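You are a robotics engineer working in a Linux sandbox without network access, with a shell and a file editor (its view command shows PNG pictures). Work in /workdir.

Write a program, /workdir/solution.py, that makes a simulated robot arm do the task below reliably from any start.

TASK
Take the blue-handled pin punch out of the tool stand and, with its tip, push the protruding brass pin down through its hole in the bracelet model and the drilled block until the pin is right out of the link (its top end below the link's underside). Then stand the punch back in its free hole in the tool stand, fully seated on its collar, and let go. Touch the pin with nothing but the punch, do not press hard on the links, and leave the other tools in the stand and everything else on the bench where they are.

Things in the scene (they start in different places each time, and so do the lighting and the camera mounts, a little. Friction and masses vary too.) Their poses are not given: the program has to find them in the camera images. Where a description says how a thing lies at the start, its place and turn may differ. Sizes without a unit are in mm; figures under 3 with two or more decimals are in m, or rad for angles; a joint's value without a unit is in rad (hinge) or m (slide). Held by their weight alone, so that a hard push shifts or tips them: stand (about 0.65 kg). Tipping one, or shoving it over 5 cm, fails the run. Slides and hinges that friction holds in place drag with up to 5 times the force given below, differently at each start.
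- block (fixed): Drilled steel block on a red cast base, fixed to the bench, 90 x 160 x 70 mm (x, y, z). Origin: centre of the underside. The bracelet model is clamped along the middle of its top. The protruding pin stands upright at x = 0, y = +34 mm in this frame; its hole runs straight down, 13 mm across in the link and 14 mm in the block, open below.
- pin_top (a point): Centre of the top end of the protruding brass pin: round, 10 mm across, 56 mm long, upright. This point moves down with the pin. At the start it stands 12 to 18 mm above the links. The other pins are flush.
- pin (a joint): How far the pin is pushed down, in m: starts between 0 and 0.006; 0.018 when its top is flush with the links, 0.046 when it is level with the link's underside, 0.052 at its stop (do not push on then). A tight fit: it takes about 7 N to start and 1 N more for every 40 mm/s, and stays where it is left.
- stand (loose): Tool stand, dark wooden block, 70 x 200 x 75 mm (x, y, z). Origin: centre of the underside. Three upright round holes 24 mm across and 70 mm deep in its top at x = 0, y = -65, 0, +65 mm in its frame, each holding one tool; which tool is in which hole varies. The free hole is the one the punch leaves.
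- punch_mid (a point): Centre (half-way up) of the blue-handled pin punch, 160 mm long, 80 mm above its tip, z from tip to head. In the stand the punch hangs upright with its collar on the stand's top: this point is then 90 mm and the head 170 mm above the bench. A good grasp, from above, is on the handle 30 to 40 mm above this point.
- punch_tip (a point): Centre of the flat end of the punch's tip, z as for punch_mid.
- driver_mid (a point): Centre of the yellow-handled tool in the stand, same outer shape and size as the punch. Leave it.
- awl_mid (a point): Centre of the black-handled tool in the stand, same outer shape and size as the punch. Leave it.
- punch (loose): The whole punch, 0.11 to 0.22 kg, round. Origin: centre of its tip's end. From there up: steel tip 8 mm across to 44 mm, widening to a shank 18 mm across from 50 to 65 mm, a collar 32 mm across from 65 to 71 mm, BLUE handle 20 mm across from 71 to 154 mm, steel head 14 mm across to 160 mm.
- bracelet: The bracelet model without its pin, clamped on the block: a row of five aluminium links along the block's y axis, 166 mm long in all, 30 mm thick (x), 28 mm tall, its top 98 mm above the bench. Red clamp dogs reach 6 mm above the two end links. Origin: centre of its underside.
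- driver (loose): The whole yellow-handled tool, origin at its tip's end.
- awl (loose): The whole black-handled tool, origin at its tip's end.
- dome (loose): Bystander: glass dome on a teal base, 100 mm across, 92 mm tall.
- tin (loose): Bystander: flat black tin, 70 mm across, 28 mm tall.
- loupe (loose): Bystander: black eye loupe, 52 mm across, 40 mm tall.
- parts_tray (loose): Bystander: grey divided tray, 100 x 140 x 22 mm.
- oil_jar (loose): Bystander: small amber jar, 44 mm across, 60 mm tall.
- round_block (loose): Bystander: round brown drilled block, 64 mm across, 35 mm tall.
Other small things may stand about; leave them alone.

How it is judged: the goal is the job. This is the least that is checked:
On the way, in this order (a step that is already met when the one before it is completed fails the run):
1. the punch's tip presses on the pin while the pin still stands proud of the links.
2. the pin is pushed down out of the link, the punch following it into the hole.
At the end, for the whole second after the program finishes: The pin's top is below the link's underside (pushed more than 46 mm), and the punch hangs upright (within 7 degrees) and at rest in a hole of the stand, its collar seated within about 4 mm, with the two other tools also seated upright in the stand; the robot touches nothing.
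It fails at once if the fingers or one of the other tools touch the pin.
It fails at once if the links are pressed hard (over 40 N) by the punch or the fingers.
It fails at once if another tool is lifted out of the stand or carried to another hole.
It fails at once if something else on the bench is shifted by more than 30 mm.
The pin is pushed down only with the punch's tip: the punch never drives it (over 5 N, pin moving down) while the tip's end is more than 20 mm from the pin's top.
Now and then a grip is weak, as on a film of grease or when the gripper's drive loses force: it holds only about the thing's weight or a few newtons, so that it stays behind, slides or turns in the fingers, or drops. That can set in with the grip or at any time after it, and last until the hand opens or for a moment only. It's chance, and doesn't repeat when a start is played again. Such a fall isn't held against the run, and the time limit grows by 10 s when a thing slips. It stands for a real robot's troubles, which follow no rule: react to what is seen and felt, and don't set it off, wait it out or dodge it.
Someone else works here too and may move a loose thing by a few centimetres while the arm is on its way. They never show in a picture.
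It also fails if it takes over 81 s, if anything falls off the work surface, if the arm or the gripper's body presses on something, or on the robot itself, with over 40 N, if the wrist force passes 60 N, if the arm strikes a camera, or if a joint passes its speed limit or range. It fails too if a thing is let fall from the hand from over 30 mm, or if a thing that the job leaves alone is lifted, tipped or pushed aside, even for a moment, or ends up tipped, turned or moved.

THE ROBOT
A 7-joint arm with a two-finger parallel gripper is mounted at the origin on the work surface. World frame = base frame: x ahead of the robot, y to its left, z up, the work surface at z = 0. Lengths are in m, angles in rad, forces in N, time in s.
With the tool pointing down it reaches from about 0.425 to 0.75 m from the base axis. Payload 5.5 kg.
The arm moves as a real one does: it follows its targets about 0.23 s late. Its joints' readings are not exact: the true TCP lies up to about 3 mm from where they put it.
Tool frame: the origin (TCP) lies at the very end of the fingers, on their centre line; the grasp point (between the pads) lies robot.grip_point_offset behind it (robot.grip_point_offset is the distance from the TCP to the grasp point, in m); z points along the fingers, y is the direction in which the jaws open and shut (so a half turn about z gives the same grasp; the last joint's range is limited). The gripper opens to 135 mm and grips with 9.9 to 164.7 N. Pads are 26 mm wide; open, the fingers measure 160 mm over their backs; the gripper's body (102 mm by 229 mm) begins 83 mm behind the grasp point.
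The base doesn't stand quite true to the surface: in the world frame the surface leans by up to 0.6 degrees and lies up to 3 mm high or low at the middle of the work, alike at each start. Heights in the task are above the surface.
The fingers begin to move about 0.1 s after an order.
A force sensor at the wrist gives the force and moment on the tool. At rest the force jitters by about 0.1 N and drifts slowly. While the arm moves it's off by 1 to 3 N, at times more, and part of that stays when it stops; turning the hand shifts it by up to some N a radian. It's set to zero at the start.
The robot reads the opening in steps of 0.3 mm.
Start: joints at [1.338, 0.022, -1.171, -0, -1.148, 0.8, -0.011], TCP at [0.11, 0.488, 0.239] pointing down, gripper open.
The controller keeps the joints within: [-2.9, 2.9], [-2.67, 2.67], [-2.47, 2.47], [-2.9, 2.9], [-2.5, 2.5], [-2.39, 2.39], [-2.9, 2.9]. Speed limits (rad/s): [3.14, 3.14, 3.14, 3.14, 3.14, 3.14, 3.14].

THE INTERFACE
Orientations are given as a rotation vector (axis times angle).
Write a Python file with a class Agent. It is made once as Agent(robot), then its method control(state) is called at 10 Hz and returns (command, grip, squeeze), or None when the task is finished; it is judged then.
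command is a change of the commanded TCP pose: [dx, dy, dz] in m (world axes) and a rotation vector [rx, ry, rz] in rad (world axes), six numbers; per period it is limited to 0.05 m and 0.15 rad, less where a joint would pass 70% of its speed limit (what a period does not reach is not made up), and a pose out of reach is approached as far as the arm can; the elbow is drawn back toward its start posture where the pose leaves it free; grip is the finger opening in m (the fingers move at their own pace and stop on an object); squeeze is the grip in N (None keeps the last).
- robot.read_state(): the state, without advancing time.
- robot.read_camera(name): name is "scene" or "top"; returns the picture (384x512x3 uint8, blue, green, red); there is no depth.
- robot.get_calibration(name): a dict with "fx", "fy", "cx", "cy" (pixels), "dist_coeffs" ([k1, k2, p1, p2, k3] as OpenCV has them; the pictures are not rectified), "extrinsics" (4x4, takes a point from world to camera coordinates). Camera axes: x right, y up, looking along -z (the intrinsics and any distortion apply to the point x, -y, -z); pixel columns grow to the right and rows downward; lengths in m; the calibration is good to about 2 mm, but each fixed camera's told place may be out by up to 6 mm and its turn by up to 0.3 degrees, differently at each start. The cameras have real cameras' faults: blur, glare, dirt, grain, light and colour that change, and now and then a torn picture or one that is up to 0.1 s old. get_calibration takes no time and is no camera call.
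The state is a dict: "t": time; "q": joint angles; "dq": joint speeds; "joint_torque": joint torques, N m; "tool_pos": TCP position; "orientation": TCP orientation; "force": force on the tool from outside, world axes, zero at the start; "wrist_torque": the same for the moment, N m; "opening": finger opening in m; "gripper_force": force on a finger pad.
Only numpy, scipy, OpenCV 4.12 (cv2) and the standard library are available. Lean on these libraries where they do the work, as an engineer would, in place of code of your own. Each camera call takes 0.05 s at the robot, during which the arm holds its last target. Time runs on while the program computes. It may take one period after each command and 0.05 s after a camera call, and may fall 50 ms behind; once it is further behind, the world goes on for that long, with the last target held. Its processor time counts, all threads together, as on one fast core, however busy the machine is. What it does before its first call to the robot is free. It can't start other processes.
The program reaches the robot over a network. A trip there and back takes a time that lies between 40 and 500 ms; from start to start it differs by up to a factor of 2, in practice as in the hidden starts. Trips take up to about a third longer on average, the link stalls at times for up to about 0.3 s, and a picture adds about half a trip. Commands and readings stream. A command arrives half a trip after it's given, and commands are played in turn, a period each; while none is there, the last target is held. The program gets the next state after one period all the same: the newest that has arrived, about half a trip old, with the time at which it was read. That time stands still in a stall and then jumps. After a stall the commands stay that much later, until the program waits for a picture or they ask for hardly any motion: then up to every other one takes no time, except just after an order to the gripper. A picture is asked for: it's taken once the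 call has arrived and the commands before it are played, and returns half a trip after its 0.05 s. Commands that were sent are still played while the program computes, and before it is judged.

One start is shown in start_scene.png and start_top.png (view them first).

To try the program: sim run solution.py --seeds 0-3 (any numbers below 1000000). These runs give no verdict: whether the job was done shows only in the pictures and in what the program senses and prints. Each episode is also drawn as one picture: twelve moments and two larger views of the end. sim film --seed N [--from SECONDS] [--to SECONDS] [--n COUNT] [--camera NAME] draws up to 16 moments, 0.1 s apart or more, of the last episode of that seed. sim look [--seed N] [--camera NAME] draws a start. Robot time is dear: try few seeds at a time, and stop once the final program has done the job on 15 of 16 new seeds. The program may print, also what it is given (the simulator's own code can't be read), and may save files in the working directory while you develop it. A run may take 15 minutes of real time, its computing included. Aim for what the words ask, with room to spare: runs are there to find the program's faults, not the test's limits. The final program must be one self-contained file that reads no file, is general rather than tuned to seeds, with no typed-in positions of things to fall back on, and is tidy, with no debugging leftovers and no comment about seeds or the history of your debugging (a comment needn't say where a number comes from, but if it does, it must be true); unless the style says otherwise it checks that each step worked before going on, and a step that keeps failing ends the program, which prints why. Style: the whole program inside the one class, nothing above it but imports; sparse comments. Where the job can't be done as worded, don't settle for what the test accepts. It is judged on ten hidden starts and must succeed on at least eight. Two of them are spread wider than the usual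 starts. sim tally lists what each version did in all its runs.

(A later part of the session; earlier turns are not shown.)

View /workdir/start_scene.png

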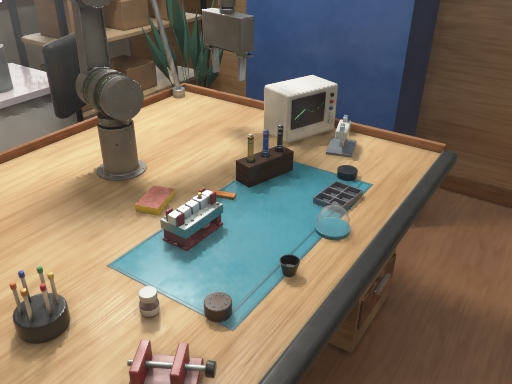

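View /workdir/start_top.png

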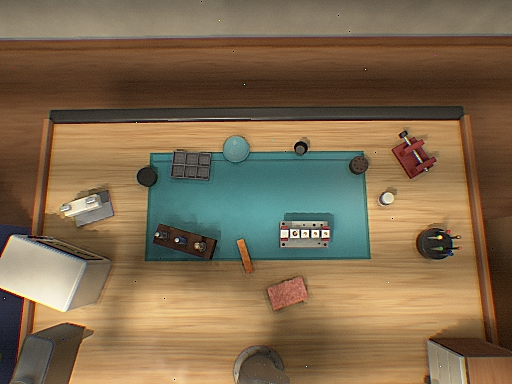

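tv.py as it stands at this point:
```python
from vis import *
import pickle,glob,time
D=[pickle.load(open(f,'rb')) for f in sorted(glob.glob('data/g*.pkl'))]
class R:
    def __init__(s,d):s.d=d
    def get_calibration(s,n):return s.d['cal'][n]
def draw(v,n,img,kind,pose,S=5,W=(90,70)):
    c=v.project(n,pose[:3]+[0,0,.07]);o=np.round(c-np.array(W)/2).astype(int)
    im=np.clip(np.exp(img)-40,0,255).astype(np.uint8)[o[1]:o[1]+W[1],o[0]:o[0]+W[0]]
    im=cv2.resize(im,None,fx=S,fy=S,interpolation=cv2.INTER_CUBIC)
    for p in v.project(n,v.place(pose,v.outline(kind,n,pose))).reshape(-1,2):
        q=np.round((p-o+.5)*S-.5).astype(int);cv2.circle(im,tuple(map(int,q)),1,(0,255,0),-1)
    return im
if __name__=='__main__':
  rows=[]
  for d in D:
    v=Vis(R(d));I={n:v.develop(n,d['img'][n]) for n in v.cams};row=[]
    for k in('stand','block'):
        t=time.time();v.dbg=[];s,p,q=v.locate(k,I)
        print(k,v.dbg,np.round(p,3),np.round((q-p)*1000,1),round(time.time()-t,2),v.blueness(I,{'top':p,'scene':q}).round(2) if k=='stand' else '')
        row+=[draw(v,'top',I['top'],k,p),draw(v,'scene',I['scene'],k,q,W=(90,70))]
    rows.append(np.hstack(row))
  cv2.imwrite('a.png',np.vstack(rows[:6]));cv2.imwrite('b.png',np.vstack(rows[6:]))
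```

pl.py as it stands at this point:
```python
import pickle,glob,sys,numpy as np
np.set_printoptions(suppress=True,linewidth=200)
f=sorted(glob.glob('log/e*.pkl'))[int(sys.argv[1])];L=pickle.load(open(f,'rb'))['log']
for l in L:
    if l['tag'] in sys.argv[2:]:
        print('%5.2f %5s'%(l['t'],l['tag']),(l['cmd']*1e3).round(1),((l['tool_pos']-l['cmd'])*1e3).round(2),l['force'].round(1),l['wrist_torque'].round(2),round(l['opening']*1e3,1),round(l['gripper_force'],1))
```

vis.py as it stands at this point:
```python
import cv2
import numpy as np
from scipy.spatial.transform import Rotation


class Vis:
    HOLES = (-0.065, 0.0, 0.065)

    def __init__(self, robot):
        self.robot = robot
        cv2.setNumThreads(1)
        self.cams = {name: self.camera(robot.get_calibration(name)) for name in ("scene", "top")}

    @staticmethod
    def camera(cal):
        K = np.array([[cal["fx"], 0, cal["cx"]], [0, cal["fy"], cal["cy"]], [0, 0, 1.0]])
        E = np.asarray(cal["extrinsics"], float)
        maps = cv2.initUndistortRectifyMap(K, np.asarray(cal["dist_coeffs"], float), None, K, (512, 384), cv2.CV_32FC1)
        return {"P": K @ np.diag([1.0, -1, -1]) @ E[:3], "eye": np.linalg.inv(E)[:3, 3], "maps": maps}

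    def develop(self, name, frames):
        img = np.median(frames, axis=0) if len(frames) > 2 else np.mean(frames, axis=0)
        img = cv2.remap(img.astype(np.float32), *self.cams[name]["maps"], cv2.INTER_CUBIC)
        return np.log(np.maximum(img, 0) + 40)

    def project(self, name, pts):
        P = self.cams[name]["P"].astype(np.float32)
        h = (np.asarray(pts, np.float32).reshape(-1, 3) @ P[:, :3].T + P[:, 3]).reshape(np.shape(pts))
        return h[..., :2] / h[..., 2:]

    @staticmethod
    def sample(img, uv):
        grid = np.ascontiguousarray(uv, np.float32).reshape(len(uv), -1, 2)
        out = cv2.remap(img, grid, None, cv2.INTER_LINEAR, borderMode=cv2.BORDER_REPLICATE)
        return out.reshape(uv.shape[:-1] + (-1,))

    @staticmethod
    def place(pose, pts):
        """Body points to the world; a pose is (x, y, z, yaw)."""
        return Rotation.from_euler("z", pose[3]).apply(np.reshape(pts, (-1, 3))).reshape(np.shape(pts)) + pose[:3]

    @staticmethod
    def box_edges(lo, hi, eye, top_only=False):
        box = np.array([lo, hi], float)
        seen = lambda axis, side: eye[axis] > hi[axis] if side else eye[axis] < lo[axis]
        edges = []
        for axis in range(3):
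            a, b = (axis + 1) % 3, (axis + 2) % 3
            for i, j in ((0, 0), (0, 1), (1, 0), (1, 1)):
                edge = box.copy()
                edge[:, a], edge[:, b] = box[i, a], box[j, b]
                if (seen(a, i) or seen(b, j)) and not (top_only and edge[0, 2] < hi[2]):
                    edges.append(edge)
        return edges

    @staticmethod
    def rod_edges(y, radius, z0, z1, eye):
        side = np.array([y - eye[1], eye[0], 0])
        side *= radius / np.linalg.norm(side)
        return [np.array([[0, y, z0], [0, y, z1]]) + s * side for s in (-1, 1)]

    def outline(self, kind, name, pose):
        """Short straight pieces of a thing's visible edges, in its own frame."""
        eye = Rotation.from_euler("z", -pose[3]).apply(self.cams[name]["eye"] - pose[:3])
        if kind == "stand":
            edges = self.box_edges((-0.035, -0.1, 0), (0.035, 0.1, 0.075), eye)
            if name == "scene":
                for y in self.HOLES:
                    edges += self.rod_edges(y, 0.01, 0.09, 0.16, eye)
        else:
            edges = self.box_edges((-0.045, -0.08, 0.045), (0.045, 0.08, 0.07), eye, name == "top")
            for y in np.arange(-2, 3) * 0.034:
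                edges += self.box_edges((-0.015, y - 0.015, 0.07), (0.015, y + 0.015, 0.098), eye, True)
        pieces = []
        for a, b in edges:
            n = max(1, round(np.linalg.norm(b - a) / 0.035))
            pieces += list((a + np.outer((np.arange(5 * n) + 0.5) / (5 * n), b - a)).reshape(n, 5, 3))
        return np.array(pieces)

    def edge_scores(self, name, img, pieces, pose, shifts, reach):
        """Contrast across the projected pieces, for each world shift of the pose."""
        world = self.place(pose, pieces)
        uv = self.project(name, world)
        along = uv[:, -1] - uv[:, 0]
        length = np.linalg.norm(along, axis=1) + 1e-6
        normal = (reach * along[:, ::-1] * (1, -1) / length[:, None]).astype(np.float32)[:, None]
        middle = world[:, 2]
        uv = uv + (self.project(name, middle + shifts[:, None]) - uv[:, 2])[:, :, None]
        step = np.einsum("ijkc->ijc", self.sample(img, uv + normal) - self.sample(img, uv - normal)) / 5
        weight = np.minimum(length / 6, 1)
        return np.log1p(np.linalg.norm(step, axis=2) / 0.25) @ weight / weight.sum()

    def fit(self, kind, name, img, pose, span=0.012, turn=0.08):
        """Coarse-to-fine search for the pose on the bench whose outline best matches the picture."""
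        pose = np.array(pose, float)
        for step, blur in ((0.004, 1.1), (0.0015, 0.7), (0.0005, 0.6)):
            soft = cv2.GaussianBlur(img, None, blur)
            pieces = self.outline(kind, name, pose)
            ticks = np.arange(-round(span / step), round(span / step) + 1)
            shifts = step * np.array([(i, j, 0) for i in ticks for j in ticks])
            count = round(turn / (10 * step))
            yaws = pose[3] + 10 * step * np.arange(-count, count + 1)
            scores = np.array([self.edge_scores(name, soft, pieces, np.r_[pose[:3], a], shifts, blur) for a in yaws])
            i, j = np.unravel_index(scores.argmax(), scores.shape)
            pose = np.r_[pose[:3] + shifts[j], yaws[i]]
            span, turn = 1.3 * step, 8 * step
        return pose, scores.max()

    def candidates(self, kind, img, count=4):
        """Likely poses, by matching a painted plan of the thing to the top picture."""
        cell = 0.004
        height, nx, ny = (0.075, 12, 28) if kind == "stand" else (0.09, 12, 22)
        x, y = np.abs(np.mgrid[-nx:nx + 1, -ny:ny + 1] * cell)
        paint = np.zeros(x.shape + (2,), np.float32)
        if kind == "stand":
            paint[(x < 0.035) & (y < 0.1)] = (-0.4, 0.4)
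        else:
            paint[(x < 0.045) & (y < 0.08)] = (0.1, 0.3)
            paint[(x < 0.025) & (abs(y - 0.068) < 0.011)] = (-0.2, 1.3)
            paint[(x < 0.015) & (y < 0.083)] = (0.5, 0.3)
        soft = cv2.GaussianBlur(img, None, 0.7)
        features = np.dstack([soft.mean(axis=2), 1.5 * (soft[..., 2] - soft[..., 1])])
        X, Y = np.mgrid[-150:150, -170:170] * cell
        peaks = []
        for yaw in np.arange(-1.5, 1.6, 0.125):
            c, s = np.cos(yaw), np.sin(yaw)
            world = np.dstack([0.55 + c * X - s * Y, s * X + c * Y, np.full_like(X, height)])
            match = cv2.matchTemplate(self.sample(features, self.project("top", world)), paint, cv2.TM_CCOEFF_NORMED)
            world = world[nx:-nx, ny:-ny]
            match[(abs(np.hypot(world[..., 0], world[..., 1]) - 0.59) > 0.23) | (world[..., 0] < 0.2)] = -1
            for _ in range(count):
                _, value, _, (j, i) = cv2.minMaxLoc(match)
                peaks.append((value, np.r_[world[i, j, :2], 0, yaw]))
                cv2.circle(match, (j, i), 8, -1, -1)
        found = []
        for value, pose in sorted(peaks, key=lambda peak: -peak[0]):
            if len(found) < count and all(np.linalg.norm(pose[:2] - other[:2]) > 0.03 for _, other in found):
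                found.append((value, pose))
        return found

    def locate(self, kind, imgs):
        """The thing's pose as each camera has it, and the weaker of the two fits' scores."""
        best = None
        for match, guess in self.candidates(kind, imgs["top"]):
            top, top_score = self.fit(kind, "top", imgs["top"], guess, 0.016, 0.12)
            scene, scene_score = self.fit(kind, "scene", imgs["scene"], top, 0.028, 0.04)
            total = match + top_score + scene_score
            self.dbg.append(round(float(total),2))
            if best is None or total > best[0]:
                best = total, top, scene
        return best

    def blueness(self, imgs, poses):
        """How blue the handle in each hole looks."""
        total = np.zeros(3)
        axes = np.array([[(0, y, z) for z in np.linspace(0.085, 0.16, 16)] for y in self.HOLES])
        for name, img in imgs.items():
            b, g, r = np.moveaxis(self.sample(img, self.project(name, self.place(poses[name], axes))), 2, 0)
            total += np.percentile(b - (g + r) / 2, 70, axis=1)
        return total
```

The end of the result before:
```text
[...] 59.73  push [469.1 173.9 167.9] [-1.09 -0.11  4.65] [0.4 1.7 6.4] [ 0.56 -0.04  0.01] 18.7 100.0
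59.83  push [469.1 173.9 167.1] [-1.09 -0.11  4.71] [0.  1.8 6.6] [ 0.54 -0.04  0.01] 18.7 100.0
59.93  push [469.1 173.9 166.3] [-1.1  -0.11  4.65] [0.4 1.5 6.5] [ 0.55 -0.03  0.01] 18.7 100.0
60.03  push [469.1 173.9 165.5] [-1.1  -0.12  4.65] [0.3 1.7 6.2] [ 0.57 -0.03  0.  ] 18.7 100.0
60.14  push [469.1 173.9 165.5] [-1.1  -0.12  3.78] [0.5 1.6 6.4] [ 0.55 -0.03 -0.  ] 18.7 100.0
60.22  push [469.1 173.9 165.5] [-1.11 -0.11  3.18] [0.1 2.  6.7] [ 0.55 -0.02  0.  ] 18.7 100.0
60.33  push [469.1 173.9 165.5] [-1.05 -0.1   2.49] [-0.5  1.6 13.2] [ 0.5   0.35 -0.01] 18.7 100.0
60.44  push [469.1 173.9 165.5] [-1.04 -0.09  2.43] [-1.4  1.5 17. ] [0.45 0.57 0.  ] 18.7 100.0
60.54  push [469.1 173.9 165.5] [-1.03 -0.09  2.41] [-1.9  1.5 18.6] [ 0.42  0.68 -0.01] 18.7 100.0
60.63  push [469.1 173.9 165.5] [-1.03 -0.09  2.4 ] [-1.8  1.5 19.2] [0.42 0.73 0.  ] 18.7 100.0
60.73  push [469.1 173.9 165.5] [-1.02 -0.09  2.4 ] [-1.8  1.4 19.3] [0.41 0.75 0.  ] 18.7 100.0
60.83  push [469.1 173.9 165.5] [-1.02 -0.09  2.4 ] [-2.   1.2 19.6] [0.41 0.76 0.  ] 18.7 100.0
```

```bash
cd /workdir; cat > vp.py <<'E'
from tv import *
rows=[]
for f in sorted(glob.glob('log/e*.pkl')):
    d=pickle.load(open(f,'rb'));v=Vis(R(d));row=[]
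    for n,tag,fr,st in d['pics']:
        if n=='scene' and tag in('hover','lift','up','z','push'):
            c=v.project(n,st['tool_pos']-[0,0,.03]);o=np.round(c-[30,50]).astype(int)
            im=cv2.resize(np.mean(fr,0).astype(np.uint8)[o[1]:o[1]+100,o[0]:o[0]+60],None,fx=5,fy=5,interpolation=cv2.INTER_CUBIC)
            for z in(0,-.1):
                q=np.round((v.project(n,st['tool_pos']+[0,0,z])-o+.5)*5-.5).astype(int);cv2.circle(im,tuple(map(int,q)),2,(0,255,0),-1)
            row.append(im)
    rows.append(np.hstack(row))
    print([round(l['force'][2],1) for l in d['log'] if l['tag']=='push'][::5])
    print([ (l['tag'],l['q'].round(2)) for l in d['log'][::100]][1:4])
cv2.imwrite('a.png',np.vstack(rows))
E
python3 vp.py | sed 's/np.float64//g'
```

View /workdir/a.png

```text
[(-1.3), (-1.5), (-0.9), (-1.4), (6.7), (6.5), (6.3), (6.4), (6.3), (6.4), (6.5), (6.3), (6.4), (6.5), (6.6), (6.4), (6.4), (19.2)]
[('close', array([-0.74,  0.24, -1.22,  0.  , -1.  ,  0.68, -2.01])), ('z', array([ 0.3 ,  0.  , -1.24,  0.  , -1.15,  0.75, -0.97])), ('m', array([ 0.29,  0.06, -1.21,  0.  , -1.12,  0.75, -0.98]))]
[(-0.9), (-0.9), (-0.8), (-0.9), (10.9), (11.1), (11.2), (11.0), (10.9), (11.1), (11.1), (11.1), (11.2), (11.1), (10.8), (11.1), (17.0), (35.6)]
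[('lift', array([ 0.32,  0.38, -0.79,  0.  , -0.96,  1.01, -1.52])), ('z', array([-0.23,  0.36, -0.92,  0.  , -0.96,  0.91, -2.07])), ('x-1', array([-0.24,  0.31, -0.99,  0.  , -0.99,  0.86, -2.08]))]
[(-1.3), (-1.7), (-1.6), (-1.7), (10.5), (10.5), (10.4), (10.3), (10.4), (10.4), (10.3), (10.5), (10.4), (10.5), (10.3), (10.3), (10.5), (12.6)]
[('close', array([-0.55,  0.38, -1.07,  0.  , -0.94,  0.76, -1.88])), ('z', array([ 0.31,  0.36, -0.88,  0.  , -0.95,  0.95, -1.02])), ('m', array([ 0.31,  0.36, -0.9 ,  0.  , -0.96,  0.93, -1.02]))]
```

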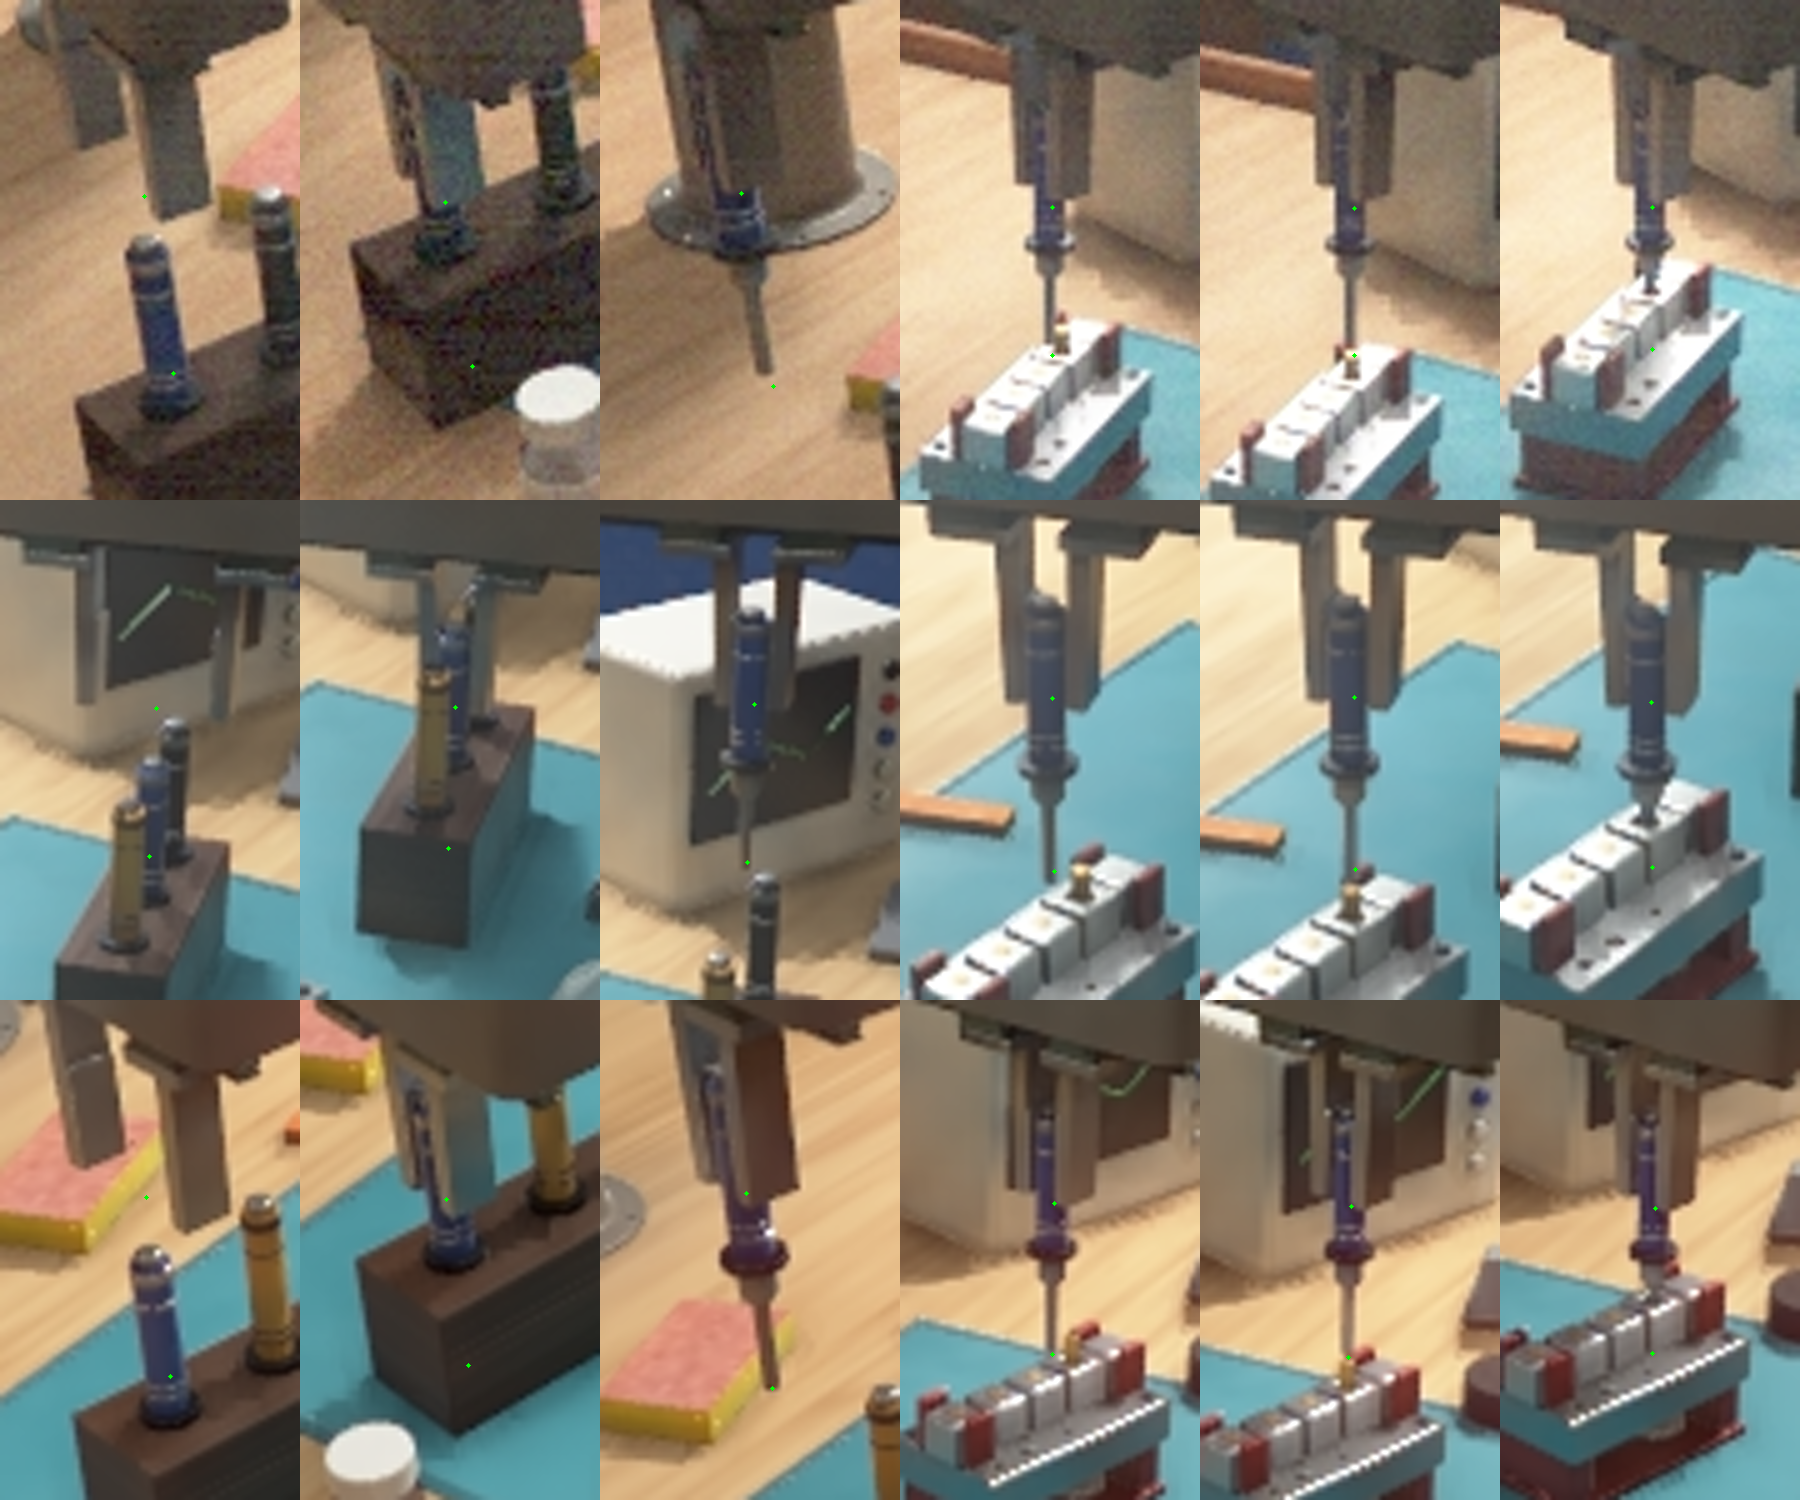

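```bash
cd /workdir; cat > solution.py <<'E'
import cv2
import numpy as np
from scipy.spatial.transform import Rotation


class Agent:
    """Finds the stand and the block by sight and the pin's hole by touch, drives the pin out, returns the punch.

    The job is a generator that yields one command a period. Poses on the bench are (x, y, z, yaw).
    """

    UP = np.array([0.0, 0.0, 1.0])
    HOLES = (-0.065, 0.0, 0.065)
    STAND_TOP = 0.075
    SEATED_TIP = 0.010
    LINK_TOP = 0.098
    LINK_SIDE = 0.015
    LINK_END = 0.083
    PIN_Y = 0.034
    TIP_RADIUS = 0.004
    PUSH_DEPTH = 0.032  # below the links' top: 4 mm past their underside, 2 mm short of the pin's stop
    GRASP_HEIGHT = 0.112  # above the punch's tip
    CARRY_HEIGHT = 0.2  # of the tip, clear of the other tools
    OPEN = 0.062
    SQUEEZE = 130.0
    STIFFNESS = 1e4  # of the arm, vertically, N/m

    class Setback(Exception):
        """A step did not work and may be tried again."""

    class Slip(Setback):
        """The punch has to be gripped anew."""

    def __init__(self, robot):
        cv2.setNumThreads(1)
        self.robot = robot
        self.cams = {name: self.camera(robot.get_calibration(name)) for name in ("scene", "top")}
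        self.state = self.pos = self.yaw = self.pitch = None
        self.grip = self.OPEN
        self.stand = self.stand_seen = self.stand_error = self.block = self.hole = None
        self.holding = self.weak = self.pushed = False
        self.length, self.tilt = self.GRASP_HEIGHT, 0.0  # tip's distance from the grasp point, turn in the jaws
        self.seat = self.pixel_offset = self.drag = None
        self.plan = self.job()

    def control(self, state):
        self.state = state
        command = next(self.plan, None)
        return None if command is None else (command, self.grip, self.SQUEEZE)

    def say(self, text):
        print(f"{self.state['t']:5.1f} s: {text}")

    # ---- The job

    def job(self):
        self.take_over_pose()
        for _ in range(7):
            try:
                if self.stand is None:
                    self.survey()
                if self.holding and (self.weak or self.pushed):
                    yield from self.put_back()
                if self.pushed and not self.holding and self.punch_in_stand():
                    self.say("done: the pin is out and the punch is back in the stand")
                    return
                if not self.holding:
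                    yield from self.fetch()
                if not self.pushed:
                    pin, sighting = yield from self.find_pin()
                    yield from self.push_pin(pin, sighting)
                yield from self.put_back()
            except self.Setback as setback:
                self.say(setback)
                self.weak |= isinstance(setback, self.Slip)
                yield from self.back_off()
        self.say("giving up: the steps above keep failing")

    def survey(self):
        imgs = {name: self.look(name, 2) for name in self.cams}
        stand, block = self.locate("stand", imgs), self.locate("block", imgs)
        blue = self.handle_blueness(imgs, stand)
        if np.diff(np.sort(blue))[-1] < 0.1:
            raise self.Setback("no tool is clearly the blue one")
        self.hole = self.HOLES[blue.argmax()]
        self.block = self.fuse(block)
        darker = self.sample(imgs["top"], self.project("top", self.place(block["top"], self.pin_marks())))
        if darker[0].mean() > darker[1].mean():
            self.block[3] += np.pi
        self.stand = self.fuse(stand)
        self.stand_seen, _ = self.fit("stand", "scene", imgs["scene"], stand["scene"], 0.004, 0.04)

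    def fetch(self):
        self.grip = self.OPEN
        self.length, self.tilt = self.GRASP_HEIGHT, 0.0
        for _ in range(3):
            yaw = self.easy_yaw(self.stand[3] - np.pi / 2, self.stand)
            self.seat = self.place(self.stand, [0, self.hole, self.SEATED_TIP])
            yield from self.travel(self.seat + 0.09 * self.UP, yaw, 0.45)
            if self.track_stand() < 0.005:
                break
        else:
            raise self.Setback("the stand keeps moving")
        if not self.punch_in_stand():
            raise self.Setback("the punch is not in the stand")
        yield from self.move(self.seat, speed=0.12, guard=8)
        yield from self.settle()
        if self.track_stand() > 0.005:
            raise self.Setback("the stand was moved under the hand")
        yield from self.close()
        self.track_stand()
        self.seat = self.tip()
        seen = self.place(self.stand_seen, [0, self.hole, self.SEATED_TIP])
        self.pixel_offset = self.project("scene", seen) - self.project("scene", self.seat)
        self.seat_in_stand = self.place(np.r_[0, 0, 0, -self.stand[3]], self.seat - self.stand[:3]), self.yaw - self.stand[3]
        if (yield from self.touch(self.seat - 0.003 * self.UP, 0.0025, 7)) is None:
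            self.grip, self.holding = self.OPEN, False
            yield from self.wait(5)
            raise self.Setback("the fingers slide on the handle")
        yield from self.move(np.r_[self.seat[:2], self.CARRY_HEIGHT], speed=0.2)
        yield from self.settle()
        self.check_grip()

    def close(self):
        self.grip = 0.0
        for _ in range(20):
            yield self.step()
            if self.state["gripper_force"] > 0.8 * self.SQUEEZE:
                break
        yield from self.wait(2)
        if not 0.016 < self.state["opening"] < 0.023:
            self.grip = self.OPEN
            yield from self.wait(5)
            raise self.Setback("the fingers did not close on the handle")
        self.holding, self.weak = True, False

    def find_pin(self):
        """Feels the bracelet's side, end and top with the tip; returns the mouth of the pin's hole."""
        block = self.block.copy()
        across, along = self.place(np.r_[0, 0, 0, block[3]], np.eye(3)[:2])
        at = lambda x, y, z: self.place(block, [x, y, self.LINK_TOP + z])
        side, end = self.LINK_SIDE + self.TIP_RADIUS, self.LINK_END + self.TIP_RADIUS
        sign = 1 if across @ (self.cams["scene"]["eye"] - block[:3]) > 0 else -1
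        yield from self.travel(at(sign * (side + 0.015), self.PIN_Y, 0.035), self.showing_yaw(block), 0.35)
        before = self.check_held()

        for axis, x, y, outward in ((0, sign * side, self.PIN_Y, sign * across), (1, 0, end, along)):
            face = at(x, y, -0.011)
            yield from self.move(face + 0.015 * outward + 0.028 * self.UP)
            yield from self.move(face + 0.015 * outward, speed=0.08, guard=6)
            contact = yield from self.touch(face - 0.014 * outward, 0.004, 1.5)
            if contact is None:
                raise self.Slip("the tip did not feel the bracelet")
            block[:3] += ((contact - face) @ outward + 0.0003) * outward
            yield from self.move(contact + 0.006 * outward + 0.028 * self.UP)

        yield from self.move(at(0, 0.066, 0.011))
        contact = yield from self.touch(at(0, 0.066, -0.01), 0.0027, 3)
        if contact is None:
            raise self.Slip("the tip did not feel the top of the links")
        block[2] += contact[2] - at(0, 0, 0)[2]
        yield from self.move(at(0, 0.06, 0.024))
        yield from self.move(at(0, self.PIN_Y, 0.024))
        yield from self.settle()
        after = self.check_held()
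        if np.linalg.norm(after - before) > 0.002:
            raise self.Setback("the punch shifted in the fingers while feeling for the hole")
        return at(0, self.PIN_Y, 0), after

    def push_pin(self, mouth, sighting):
        goal = mouth - self.PUSH_DEPTH * self.UP
        tare = self.state["force"]
        for _ in range(5):
            yield from self.drive(goal, mouth[2], tare)
            yield from self.settle()
            self.check_closed()
            now = self.sight_punch(buried=True)
            slid = now[2] - sighting[2]
            if abs(slid) > 0.002:
                self.say(f"the punch slid {slid * 1000:.0f} mm in the fingers")
                self.length -= slid
                self.weak, self.drag = True, None
                sighting = self.sight_punch(buried=True)
            elif self.tip()[2] > goal[2] + 0.002:
                raise self.Setback("the punch was blocked before the pin was out")
            if self.tip()[2] <= goal[2] + 0.002:
                break
        else:
            raise self.Slip("the punch keeps sliding")
        if self.drag is None and not self.weak:
            raise self.Setback("the pin's drag was never felt")
        self.pushed = True
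        self.say("the pin is out")
        if self.weak:
            yield from self.regrip_in_place()
        yield from self.move(np.r_[self.tip()[:2], mouth[2] + 0.035], speed=0.08)
        yield from self.settle()
        self.check_held()

    def drive(self, goal, link_top, tare):
        """Pushes down to the goal; stops early if the force rises above the pin's steady drag."""
        recent = []
        for _ in range(250):
            tip, force = self.tip(), self.state["force"] - tare
            recent = recent[-4:] + [(tip[2], force[2])]
            heights, forces = np.transpose(recent)
            if self.drag is None and forces.min() > 4.5 and heights[0] - heights[-1] > 0.0012:
                self.drag = np.median(forces)
            if force[2] > (42 if self.drag is None else self.drag + 7):
                yield self.step(self.state["tool_pos"] + 0.0005 * self.UP)
                return
            if tip[2] < goal[2] + 0.0005:
                yield self.step(np.r_[self.pos[:2], self.state["tool_pos"][2]])
                return
            load = max(0, force[2] if self.drag is None else min(force[2], self.drag))
            lead = 0.0025 if -0.002 < tip[2] - link_top < 0.005 else 0.0035 if self.drag is None else 0.005
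            lead = min(lead, tip[2] - goal[2] + 0.001)
            yield self.creep(goal, -self.UP, lead + load / self.STIFFNESS, force if force[2] > 3 else None)

    def regrip_in_place(self):
        """Lets the punch stand in the link's hole for a moment, to take it afresh."""
        tip = self.tip()
        self.grip = 0.03
        yield from self.wait(4)
        self.length = self.GRASP_HEIGHT
        yield from self.move(tip)
        yield from self.settle()
        yield from self.close()

    def put_back(self):
        self.check_closed()
        for _ in range(3):
            offset, turn = self.seat_in_stand
            self.seat = self.place(self.stand, offset)
            yield from self.travel(np.r_[self.seat[:2], self.CARRY_HEIGHT], self.stand[3] + turn, 0.3)
            self.check_closed()
            if self.track_stand() < 0.004:
                break
        else:
            raise self.Setback("the stand keeps moving")
        self.check_held(adopt=True)
        self.seat = self.place(self.stand, offset)
        rim = self.STAND_TOP - self.SEATED_TIP
        yield from self.move(self.seat + (rim + 0.008) * self.UP, speed=0.15, guard=6)
        yield from self.settle()
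        if self.track_stand() > 0.004:
            raise self.Setback("the stand was moved under the punch")
        tare = self.state["force"]
        for _ in range(200):
            self.check_closed()
            force, height = self.state["force"] - tare, self.tip()[2] - self.seat[2]
            if force[2] > (4 if height < 0.004 else 10) or height < -0.005:
                break
            lead = 0.0035 if height > rim - 0.004 or height < 0.005 else np.clip(height - 0.021, 0.005, 0.016)
            yield self.creep(self.seat - 0.01 * self.UP, -self.UP, lead, force if height < rim - 0.002 else None)
        yield self.step(np.r_[self.pos[:2], self.state["tool_pos"][2]])
        if height > 0.004:
            raise self.Setback("the punch did not go down into its hole")
        yield from self.wait(3)
        self.grip, self.holding = self.OPEN - 0.01, False
        yield from self.wait(6)
        self.length, self.tilt = self.GRASP_HEIGHT, 0.0
        yield from self.back_off()

    def back_off(self):
        """Rises straight up, clear of everything on the bench."""
        rise = (self.CARRY_HEIGHT if self.holding else self.SEATED_TIP + 0.09) - self.tip()[2]
        if rise > 0.003:
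            yield from self.move_hand(self.pos + rise * self.UP, self.yaw, self.pitch, 0.2)
        yield from self.settle()

    # ---- Checks on the grip

    def check_closed(self):
        if self.holding and self.state["opening"] < 0.011:
            self.holding = False
            raise self.Setback("the punch has left the fingers")

    def check_grip(self):
        self.check_closed()
        if self.state["gripper_force"] < 0.3 * self.SQUEEZE:
            raise self.Slip("the grip has lost its force")

    def check_held(self, adopt=False):
        """Looks at the punch in the fingers, and takes over its new place there if it has slid or turned."""
        self.check_closed()
        sighting, tilt = self.sight_punch(with_tilt=True)
        if abs(sighting[2]) > 0.006 or abs(tilt) > 0.05:
            sighting, tilt = self.sight_punch(with_tilt=True, frames=3)
        if abs(sighting[2]) > 0.006 or abs(tilt) > 0.05:
            self.length -= sighting[2]
            self.tilt += tilt
            text = f"the punch slid {sighting[2] * 1000:.0f} mm and turned {np.degrees(tilt):.0f} degrees in the fingers"
            if not adopt:
                raise self.Slip(text)
            self.say(text)
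        return sighting

    # ---- Motion

    @staticmethod
    def attitude(yaw, pitch):
        return Rotation.from_euler("ZXY", [yaw, np.pi, pitch])

    def take_over_pose(self):
        self.pos = np.array(self.state["tool_pos"])
        self.yaw = np.arctan2(self.pos[1], self.pos[0]) - self.state["q"][6] - np.pi
        self.pitch = 0.0
        self.rot = Rotation.from_rotvec(self.state["orientation"])

    def tip_offset(self, rot):
        """From the TCP to the punch's tip."""
        down = np.array([np.sin(self.tilt), 0, np.cos(self.tilt)])
        return rot.apply(self.length * down - self.robot.grip_point_offset * self.UP)

    def tip(self):
        return self.state["tool_pos"] + self.tip_offset(Rotation.from_rotvec(self.state["orientation"]))

    def easy_yaw(self, yaw, where):
        """The equal grasp, a half turn apart, that is nearest and leaves the last joint room."""
        options = yaw + np.pi * np.arange(-3, 3)
        last_joint = np.arctan2(where[1], where[0]) - options - np.pi
        return min(options[abs(last_joint) < 2.6], key=lambda option: abs(option - self.yaw))

    def showing_yaw(self, where):
        """Jaws at 45 degrees to the scene camera's line of sight, so that a turn of the punch shows."""
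        view = self.cams["scene"]["eye"] - where[:3]
        return self.easy_yaw(np.arctan2(view[1], view[0]) - np.pi / 4, where)

    def step(self, pos=None, yaw=None, pitch=None):
        pos = self.pos if pos is None else pos
        if yaw is not None:
            self.yaw, self.pitch = yaw, pitch
        rot = self.attitude(self.yaw, self.pitch)
        command = np.r_[pos - self.pos, (rot * self.rot.inv()).as_rotvec()]
        self.pos, self.rot = pos, rot
        return command

    def wait(self, periods):
        for _ in range(periods):
            yield self.step()

    def settle(self):
        yield from self.wait(2)
        for _ in range(15):
            near = np.linalg.norm(self.state["tool_pos"] - self.pos) < 0.0025
            if near and np.abs(self.state["dq"]).max() < 0.02:
                return
            yield self.step()

    def move_hand(self, goal, yaw, pitch, speed, guard=None):
        """A smooth move, on an arc round the base."""
        polar = lambda p: np.array([np.hypot(p[0], p[1]), np.arctan2(p[1], p[0]), p[2]])
        start, end = np.r_[polar(self.pos), self.yaw, self.pitch], np.r_[polar(goal), yaw, pitch]
        change = end - start
        distance = np.linalg.norm(change[:3] * (1, start[0], 1))
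        turn = max(np.hypot(change[3], change[4]), abs(change[3] - change[1]))
        periods = max(2, int(np.ceil(10 * max(1.57 * distance / speed, np.sqrt(6 * distance), 1.4 * turn))))
        tare = self.state["force"]
        for i in range(1, periods + 1):
            if guard and self.state["force"][2] - tare[2] > guard:
                yield self.step(self.state["tool_pos"] + 0.003 * self.UP)
                raise self.Setback("met something on the way down")
            radius, angle, z, a, b = start + change * (1 - np.cos(np.pi * i / periods)) / 2
            yield self.step(np.array([radius * np.cos(angle), radius * np.sin(angle), z]), a, b)

    def move(self, tip, yaw=None, speed=0.15, guard=None):
        """Brings the punch's tip to a point, with the punch upright."""
        yaw = self.yaw if yaw is None else yaw
        goal = tip - self.tip_offset(self.attitude(yaw, -self.tilt))
        yield from self.move_hand(goal, yaw, -self.tilt, speed, guard)

    def travel(self, tip, yaw, speed):
        if np.linalg.norm((self.tip() - tip)[:2]) > 0.08:
            height = self.CARRY_HEIGHT if self.holding else 0.16
            if self.holding and self.tip()[2] < height - 0.01:
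                yield from self.move(np.r_[self.tip()[:2], height], speed=0.2)
            yield from self.move(np.r_[tip[:2], height], yaw, speed)
        yield from self.move(tip, yaw, 0.2)
        yield from self.settle()

    def creep(self, goal, direction, lead, yield_to=None):
        """One step along a line. The target never leads the arm by more than lead, which bounds the force."""
        ahead = (self.pos - self.state["tool_pos"]) @ direction
        advance = np.clip(lead - ahead, 0, lead / 5)
        if yield_to is None:
            aside = 0.1 * (goal - self.tip())
        else:
            aside = 5e-5 * (yield_to - np.clip(yield_to, -1.5, 1.5))
        return self.step(self.pos + advance * direction + aside - (aside @ direction) * direction)

    def touch(self, goal, lead, limit):
        """Creeps toward the goal; returns where the tip met something, or None."""
        yield from self.settle()
        direction = goal - self.pos - self.tip_offset(self.rot)
        direction /= np.linalg.norm(direction)
        tare = self.state["force"]
        for _ in range(120):
            self.check_grip()
            tip = self.tip()
            if (tare - self.state["force"]) @ direction > limit:
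                yield self.step(self.state["tool_pos"] - 0.002 * direction)
                return tip
            if (goal - tip) @ direction < 0:
                break
            yield self.creep(goal, direction, lead)
        return None

    # ---- Vision

    @staticmethod
    def camera(cal):
        K = np.array([[cal["fx"], 0, cal["cx"]], [0, cal["fy"], cal["cy"]], [0, 0, 1.0]])
        E = np.asarray(cal["extrinsics"], float)
        maps = cv2.initUndistortRectifyMap(K, np.asarray(cal["dist_coeffs"], float), None, K, (512, 384), cv2.CV_32FC1)
        return {"P": K @ np.diag([1.0, -1, -1]) @ E[:3], "eye": np.linalg.inv(E)[:3, 3], "maps": maps}

    def look(self, name, frames=1):
        """An undistorted picture in log brightness, so that contrast depends little on the light."""
        shots = [self.robot.read_camera(name) for _ in range(frames)]
        self.state = self.robot.read_state()
        img = np.median(shots, axis=0) if frames > 2 else np.mean(shots, axis=0)
        img = cv2.remap(img.astype(np.float32), *self.cams[name]["maps"], cv2.INTER_CUBIC)
        return np.log(np.maximum(img, 0) + 40)

    def project(self, name, pts):
        P = self.cams[name]["P"].astype(np.float32)
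        h = (np.asarray(pts, np.float32).reshape(-1, 3) @ P[:, :3].T + P[:, 3]).reshape(np.shape(pts))
        return h[..., :2] / h[..., 2:]

    @staticmethod
    def sample(img, uv):
        grid = np.ascontiguousarray(uv, np.float32).reshape(len(uv), -1, 2)
        out = cv2.remap(img, grid, None, cv2.INTER_LINEAR, borderMode=cv2.BORDER_REPLICATE)
        return out.reshape(uv.shape[:-1] + (-1,))

    @staticmethod
    def place(pose, pts):
        return Rotation.from_euler("z", pose[3]).apply(np.reshape(pts, (-1, 3))).reshape(np.shape(pts)) + pose[:3]

    @staticmethod
    def blueness(colours):
        return colours[..., 0] - (colours[..., 1] + colours[..., 2]) / 2

    def contrast(self, img, uv, reach):
        """Mean contrast across short straight pieces of outline; uv is (guess, piece, point, 2)."""
        along = uv[:, :, -1] - uv[:, :, 0]
        length = np.hypot(along[..., 0], along[..., 1]) + 1e-6
        normal = (along[..., ::-1] * np.float32([reach, -reach]) / length[..., None])[:, :, None]
        step = np.einsum("ijkc->ijc", self.sample(img, uv + normal) - self.sample(img, uv - normal)) / uv.shape[2]
        weight = np.minimum(length / 6, 1)
        return (np.log1p(np.linalg.norm(step, axis=2) / 0.25) * weight).sum(axis=1) / weight.sum(axis=1)

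    @staticmethod
    def box_edges(lo, hi, eye, top_only=False):
        box = np.array([lo, hi], float)
        seen = lambda axis, side: eye[axis] > hi[axis] if side else eye[axis] < lo[axis]
        edges = []
        for axis in range(3):
            a, b = (axis + 1) % 3, (axis + 2) % 3
            for i, j in ((0, 0), (0, 1), (1, 0), (1, 1)):
                edge = box.copy()
                edge[:, a], edge[:, b] = box[i, a], box[j, b]
                if (seen(a, i) or seen(b, j)) and not (top_only and edge[0, 2] < hi[2]):
                    edges.append(edge)
        return edges

    def outline(self, kind, name, pose):
        """Short straight pieces of the stand's or the block's visible edges, in its own frame."""
        eye = Rotation.from_euler("z", -pose[3]).apply(self.cams[name]["eye"] - pose[:3])
        if kind == "stand":
            edges = self.box_edges((-0.035, -0.1, 0), (0.035, 0.1, self.STAND_TOP), eye)
            for y in self.HOLES:
                if name == "top":
                    edges += self.box_edges((-0.007, y - 0.007, 0.16), (0.007, y + 0.007, 0.168), eye, True)
                elif y != self.hole:
                    side = np.array([y - eye[1], eye[0], 0])
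                    side *= 0.01 / np.linalg.norm(side)
                    edges += [np.array([[0, y, 0.09], [0, y, 0.16]]) + s * side for s in (-1, 1)]
        else:
            edges = self.box_edges((-0.045, -0.08, 0.045), (0.045, 0.08, 0.07), eye, name == "top")
            for y in np.arange(-2, 3) * self.PIN_Y:
                edges += self.box_edges((-0.015, y - 0.015, 0.07), (0.015, y + 0.015, self.LINK_TOP), eye, True)
        pieces = []
        for a, b in edges:
            n = max(1, round(np.linalg.norm(b - a) / 0.035))
            pieces += list((a + np.outer((np.arange(5 * n) + 0.5) / (5 * n), b - a)).reshape(n, 5, 3))
        return np.array(pieces)

    def fit(self, kind, name, img, pose, span, turn):
        """Coarse-to-fine search for the pose on the bench whose outline best matches the picture."""
        for step, blur in ((0.004, 1.1), (0.0015, 0.7), (0.0005, 0.6)):
            soft = cv2.GaussianBlur(img, None, blur)
            pieces = self.outline(kind, name, pose)
            ticks = np.arange(-round(span / step), round(span / step) + 1)
            shifts = step * np.array([(i, j, 0) for i in ticks for j in ticks])
            count = round(turn / (10 * step))
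            yaws = pose[3] + 10 * step * np.arange(-count, count + 1)
            scores = []
            for yaw in yaws:
                world = self.place(np.r_[pose[:3], yaw], pieces)
                uv = self.project(name, world)
                moved = self.project(name, world[:, 2] + shifts[:, None]) - uv[:, 2]
                scores.append(self.contrast(soft, uv + moved[:, :, None], blur))
            i, j = np.unravel_index(np.argmax(scores), np.shape(scores))
            pose = np.r_[pose[:3] + shifts[j], yaws[i]]
            span, turn = 1.3 * step, 8 * step
        return pose, np.max(scores)

    def candidates(self, kind, img, count=4):
        """Likely poses, by matching a painted plan (brightness, redness) of the thing to the top picture."""
        cell = 0.004
        height, nx, ny = (0.075, 12, 28) if kind == "stand" else (0.09, 12, 22)
        x, y = np.abs(np.mgrid[-nx:nx + 1, -ny:ny + 1] * cell)
        paint = np.zeros(x.shape + (2,), np.float32)
        if kind == "stand":
            paint[(x < 0.035) & (y < 0.1)] = (-0.4, 0.4)
        else:
            paint[(x < 0.045) & (y < 0.08)] = (0.1, 0.3)
            paint[(x < 0.025) & (abs(y - 0.068) < 0.011)] = (-0.2, 1.3)
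            paint[(x < 0.015) & (y < 0.083)] = (0.5, 0.3)
        soft = cv2.GaussianBlur(img, None, 0.7)
        features = np.dstack([soft.mean(axis=2), 1.5 * (soft[..., 2] - soft[..., 1])])
        X, Y = np.mgrid[-150:150, -170:170] * cell
        peaks = []
        for yaw in np.arange(-1.5, 1.6, 0.125):
            c, s = np.cos(yaw), np.sin(yaw)
            world = np.dstack([0.55 + c * X - s * Y, s * X + c * Y, np.full_like(X, height)])
            match = cv2.matchTemplate(self.sample(features, self.project("top", world)), paint, cv2.TM_CCOEFF_NORMED)
            world = world[nx:-nx, ny:-ny]
            match[(abs(np.hypot(world[..., 0], world[..., 1]) - 0.59) > 0.23) | (world[..., 0] < 0.2)] = -1
            for _ in range(count):
                _, value, _, (j, i) = cv2.minMaxLoc(match)
                peaks.append((value, np.r_[world[i, j, :2], 0, yaw]))
                cv2.circle(match, (j, i), 8, -1, -1)
        found = []
        for value, pose in sorted(peaks, key=lambda peak: -peak[0]):
            if len(found) < count and all(np.linalg.norm(pose[:2] - other[:2]) > 0.03 for _, other in found):
                found.append((value, pose))
        return found

    def locate(self, kind, imgs):
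        """The thing's pose as each camera has it."""
        fits = []
        for match, guess in self.candidates(kind, imgs["top"]):
            top, top_score = self.fit(kind, "top", imgs["top"], guess, 0.016, 0.12)
            scene, scene_score = self.fit(kind, "scene", imgs["scene"], top, 0.028, 0.04)
            fits.append((match + top_score + scene_score, {"top": top, "scene": scene}))
        score, poses = max(fits, key=lambda found: found[0])
        if score < 1.3:
            raise self.Setback(f"the {kind} was not found")
        return poses

    def fuse(self, poses):
        """Weighs the two cameras' poses; the scene camera is poor along its line of sight."""
        top, gap = poses["top"], poses["scene"] - poses["top"]
        ray = (top[:3] - self.cams["scene"]["eye"])[:2]
        depth = ray * (gap[:2] @ ray) / (ray @ ray)
        return top + np.r_[0.15 * depth + 0.45 * (gap[:2] - depth), 0, 0.6 * gap[3]]

    def pin_marks(self):
        """Spots that look dark if the protruding pin is toward +y, and their mirror images."""
        spots = [(x, y + dy, self.LINK_TOP) for y in (self.PIN_Y, -2 * self.PIN_Y)
                 for x in (-0.004, 0, 0.004) for dy in (-0.004, 0, 0.004)]
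        return np.array([spots, np.multiply(spots, (1, -1, 1))])

    def handle_blueness(self, imgs, poses):
        axes = np.array([[(0, y, z) for z in np.linspace(0.085, 0.16, 16)] for y in self.HOLES])
        colours = [self.sample(img, self.project(name, self.place(poses[name], axes))) for name, img in imgs.items()]
        return np.percentile(self.blueness(np.array(colours)), 70, axis=2).sum(axis=0)

    def track_stand(self):
        """Follows the stand in the scene camera; returns how far the punch's hole has moved."""
        hole = lambda pose: self.place(pose, [0, self.hole, 0])
        for frames in (1, 3):
            seen, _ = self.fit("stand", "scene", self.look("scene", frames), self.stand_seen, 0.064, 0.24)
            moved = np.linalg.norm(hole(seen) - hole(self.stand_seen))
            if moved < 0.003:
                break
        self.stand = self.stand + seen - self.stand_seen
        self.stand_seen = seen
        return moved

    def punch_in_stand(self):
        return True

    def punch_scores(self, name, img, tips, axes, blur, offset=0, lowest=0.0):
        """How well the punch's outline and blue handle match the picture, for each tip and direction."""
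        sides = [((2, 4), (22, 4)), ((22, 4), (42, 4)), ((44, 4), (50, 9)), ((50, 9), (59, 9)),
                 ((64, 16), (72, 16)), ((78, 10), (96, 10))]
        ends = [((h0, s * r0, 0), (h1, s * r1, 0)) for (h0, r0), (h1, r1) in sides for s in (-1, 1)]
        ends += [((0, -4, 2), (0, 4, 2))]
        ends += [((h, s * 15, f * 6), (h, s * r, f * d)) for h, f, r, d in ((65, 1, 6, 15), (71, -1, 11, 12)) for s in (-1, 1)]
        model = np.array([np.linspace(a, b, 4) for a, b in ends if a[0] >= lowest * 1000]) / 1000
        side = np.cross(axes, self.cams[name]["eye"] - tips)
        side /= np.linalg.norm(side, axis=1, keepdims=True)
        frames = np.stack([axes, side, np.cross(side, axes)], axis=1)
        pixels = lambda pts: self.project(name, tips[:, None] + pts @ frames) + np.float32(offset)
        soft = cv2.GaussianBlur(img, None, blur)
        edges = self.contrast(soft, pixels(model.reshape(-1, 3)).reshape(len(tips), -1, 4, 2), blur)
        blue = self.blueness(self.sample(soft, pixels(np.outer([38, 44, 50, 72, 78, 84, 90], [0.001, 0, 0]))))
        return edges + 0.6 * np.clip(blue[:, 3:].mean(axis=1) - blue[:, :3].mean(axis=1), -0.5, 0.5)

    def sight_punch(self, buried=False, with_tilt=False, frames=2):
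        """Where the held punch's tip is seen, from where it is thought to be: (sideways, 0, up), and its turn."""
        img = self.look("scene", frames)
        rot = Rotation.from_rotvec(self.state["orientation"])
        pivot = self.state["tool_pos"] - self.robot.grip_point_offset * rot.apply(self.UP)
        aside = np.cross(self.UP, self.cams["scene"]["eye"] - pivot)
        aside /= np.linalg.norm(aside)
        best = np.array([0, self.length, self.tilt])
        turns = 0.06 if buried else 0.45
        ranges = (np.arange(-0.006, 0.007, 0.002), np.arange(0.07, 0.165, 0.0025), self.tilt + np.arange(-turns, turns + 0.01, 0.03))
        for blur, steps in ((0.9, (0.0007, 0.0008, 0.01)), (0.6, (0.0003, 0.0003, 0.004)), (0.6, None)):
            grid = np.stack(np.meshgrid(*ranges), axis=-1).reshape(-1, 3)
            axes = -rot.apply(np.c_[np.sin(grid[:, 2]), np.zeros(len(grid)), np.cos(grid[:, 2])])
            tips = pivot + grid[:, :1] * aside - grid[:, 1:2] * axes
            scores = self.punch_scores("scene", img, tips, axes, blur, self.pixel_offset, 0.04 if buried else 0)
            k = np.argmax(scores - 0.3 * abs(grid[:, 2] - self.tilt) - abs(grid[:, 1] - self.length))
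            if steps:
                ranges = [value + step * np.arange(-4, 5) for value, step in zip(grid[k], steps)]
        sighting = np.array([(tips[k] - self.tip()) @ aside, 0, self.length - grid[k, 1]])
        self.sighted = img, tips[k], axes[k], scores[k], sighting, grid[k, 2] - self.tilt
        return (sighting, grid[k, 2] - self.tilt) if with_tilt else sighting
E
cat > hooks.py <<'E'

import pickle, time, os
Base = Agent
class Agent(Base):
    def __init__(s, robot):
        s.log=[]; s.pics=[]; s.where=''
        super().__init__(robot)
    def control(s, st):
        out=super().control(st)
        g=s.plan; names=[]
        while g is not None and getattr(g,'gi_frame',None): names.append(g.gi_code.co_name); g=g.gi_yieldfrom
        s.log.append(dict(st,cmd=s.pos.copy(),tag='/'.join(names[1:])))
        top=names[1] if len(names)>1 else ''
        if top!=s.where: s.where=top; s.say('> '+top)
        if out is None or (st['t']>79 and len(s.log)%10==0):
            if not hasattr(s,'fn'): s.fn='/workdir/log/r%d.pkl'%time.time_ns()
            pickle.dump(dict(log=s.log,pics=s.pics,cal={n:s.robot.get_calibration(n) for n in s.cams}),open(s.fn,'wb'))
            if out is None: print(s.fn,'drag',s.drag)
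        return s.inject(out) if out is not None and hasattr(s,'inject') else out
    def look(s,name,frames=1):
        img=super().look(name,frames)
        s.pics.append(dict(name=name,img=np.clip(np.exp(img)-39.5,0,255).astype(np.uint8),st=s.state,off=s.pixel_offset,length=s.length,tilt=s.tilt,stand=s.stand_seen,hole=s.hole,where=s.where))
        return img
    def sight_punch(s,*a,**k):
        r=super().sight_punch(*a,**k);x=s.sighted
        s.pics[-1]['punch']=x[1:3]
        s.say('  sight %s tilt %.1f score %.2f'%((x[4]*1e3).round(1),np.degrees(x[5]),x[3]));return r
    def track_stand(s):
        m=super().track_stand();s.pics[-1]['fit']=s.stand_seen
        if m>.002:s.say('  stand moved %.1f'%(m*1e3))
        return m
    def find_pin(s):
        r=yield from super().find_pin()
        s.say('  pin corr %s'%((r[0]-s.place(s.block,[0,s.PIN_Y,s.LINK_TOP]))*1e3).round(1));return r
E
cat solution.py hooks.py > dev.py; sim run dev.py --seeds 0-3
```

```text
seed 0: stopped at 81.00 s: out of time (81.0 s, 3.27 s of it while the program computed)
  peaks (forces smoothed over 0.04 s; joint_speed as a share of its limit): {'wrist_N': 23.96, 'joint_speed': 0.28}
  printed:
      0.8 s: > fetch
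     13.5 s: > find_pin
     18.2 s:   sight [ 3.3  0.  -8.3] tilt -0.0 score 0.66
     18.9 s:   sight [ 3.   0.  -8.6] tilt 0.2 score 0.68
     18.9 s: the punch slid -9 mm and turned 0 degrees in the fingers
     18.9 s: > back_off
     20.3 s: > put_back
     24.7 s:   sight [-0.7  0.   9.2] tilt 1.1 score 0.81
     25.5 s:   sight [-0.5  0.   8.9] tilt 0.8 score 0.81
     25.5 s: the punch slid 9 mm and turned 1 degrees in the fingers
     37.7 s: > fetch
     45.0 s: > find_pin
     49.6 s:   sight [ 3.6  0.  -1.1] tilt -0.2 score 0.76
     64.6 s:   sight [ 3.3  0.  -0.6] tilt -0.0 score 1.01
     64.6 s:   pin corr [-0.1 -3.2  4.4]
     64.6 s: > push_pin
     73.3 s:   sight [ 1.2  0.  -0.8] tilt 1.5 score 1.08
     73.3 s: the pin is out
     75.5 s:   sight [ 3.6  0.  -0.8] tilt -0.0 score 0.93
     75.5 s: > put_back
     80.6 s:   sight [ 0.6  0.  -1. ] tilt -0.9 score 0.91
seed 1: ran (62.55 s, 2.29 s of it while the program computed)
  peaks (forces smoothed over 0.04 s; joint_speed as a share of its limit): {'wrist_N': 26.88, 'joint_speed': 0.35}
  printed:
      1.0 s: > fetch
     13.0 s: > find_pin
     16.4 s:   sight [-4.8  0.  -1. ] tilt -0.9 score 0.99
     32.0 s:   sight [-4.5  0.  -0.3] tilt -1.1 score 0.99
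     32.0 s:   pin corr [ 6.7  1.2 -1.7]
     32.0 s: > push_pin
     42.3 s:   sight [-5.3  0.  -2.2] tilt 0.0 score 1.02
     42.3 s: the pin is out
     44.6 s:   sight [-4.8  0.  -0.5] tilt -0.9 score 1.00
     44.6 s: > put_back
     47.9 s:   stand moved 2.1
     48.6 s:   sight [-0.6  0.   4.9] tilt -0.0 score 0.51
     61.0 s: done: the pin is out and the punch is back in the stand
     61.0 s: > 
    /workdir/log/r1799222996128293244.pkl drag 11.833671834701622
seed 2: ran (64.72 s, 2.36 s of it while the program computed)
  peaks (forces smoothed over 0.04 s; joint_speed as a share of its limit): {'wrist_N': 22.18, 'joint_speed': 0.27}
  printed:
      0.9 s: > fetch
     10.7 s:   stand moved 2.1
     14.0 s: > find_pin
     18.4 s:   sight [-0.   0.   0.8] tilt -0.0 score 1.32
     34.8 s:   sight [-0.3  0.   0.3] tilt -0.0 score 1.22
     34.8 s:   pin corr [-1.4  0.2  3.3]
     34.8 s: > push_pin
     44.0 s:   sight [-0.   0.   1.2] tilt 0.0 score 1.13
     44.0 s: the pin is out
     46.3 s:   sight [ 0.   0.  -0.3] tilt -0.0 score 1.17
     46.3 s: > put_back
     51.4 s:   sight [ 0.   0.  -2.2] tilt -0.0 score 1.39
     63.2 s: done: the pin is out and the punch is back in the stand
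     63.2 s: > 
    /workdir/log/r1799222996170372474.pkl drag 11.814061661213742
seed 3: ran (54.9 s, 2.11 s of it while the program computed)
  peaks (forces smoothed over 0.04 s; joint_speed as a share of its limit): {'wrist_N': 18.91, 'joint_speed': 0.32}
  printed:
      0.6 s: > fetch
     10.5 s: > find_pin
     14.0 s:   sight [2.  0.  0.3] tilt 0.2 score 1.25
     29.8 s:   sight [ 2.4  0.  -0.5] tilt -0.0 score 1.23
     29.8 s:   pin corr [-1.1  0.5 -1.8]
     29.8 s: > push_pin
     36.6 s:   sight [ 2.3  0.  -0.3] tilt 0.0 score 0.99
     36.6 s: the pin is out
     38.7 s:   sight [ 2.   0.  -0.5] tilt -0.0 score 1.26
     38.7 s: > put_back
     42.8 s:   sight [ 0.5  0.  -0.8] tilt -0.1 score 0.76
     53.5 s: done: the pin is out and the punch is back in the stand
     53.5 s: > 
    /workdir/log/r1799222989893363444.pkl drag 12.221044681396265
seed 0 drawn, picture: /workdir/pics/film_19_0.png
seed 1 drawn, picture: /workdir/pics/film_19_1.png
seed 2 drawn, picture: /workdir/pics/film_19_2.png
seed 3 drawn, picture: /workdir/pics/film_19_3.png
4 run
```

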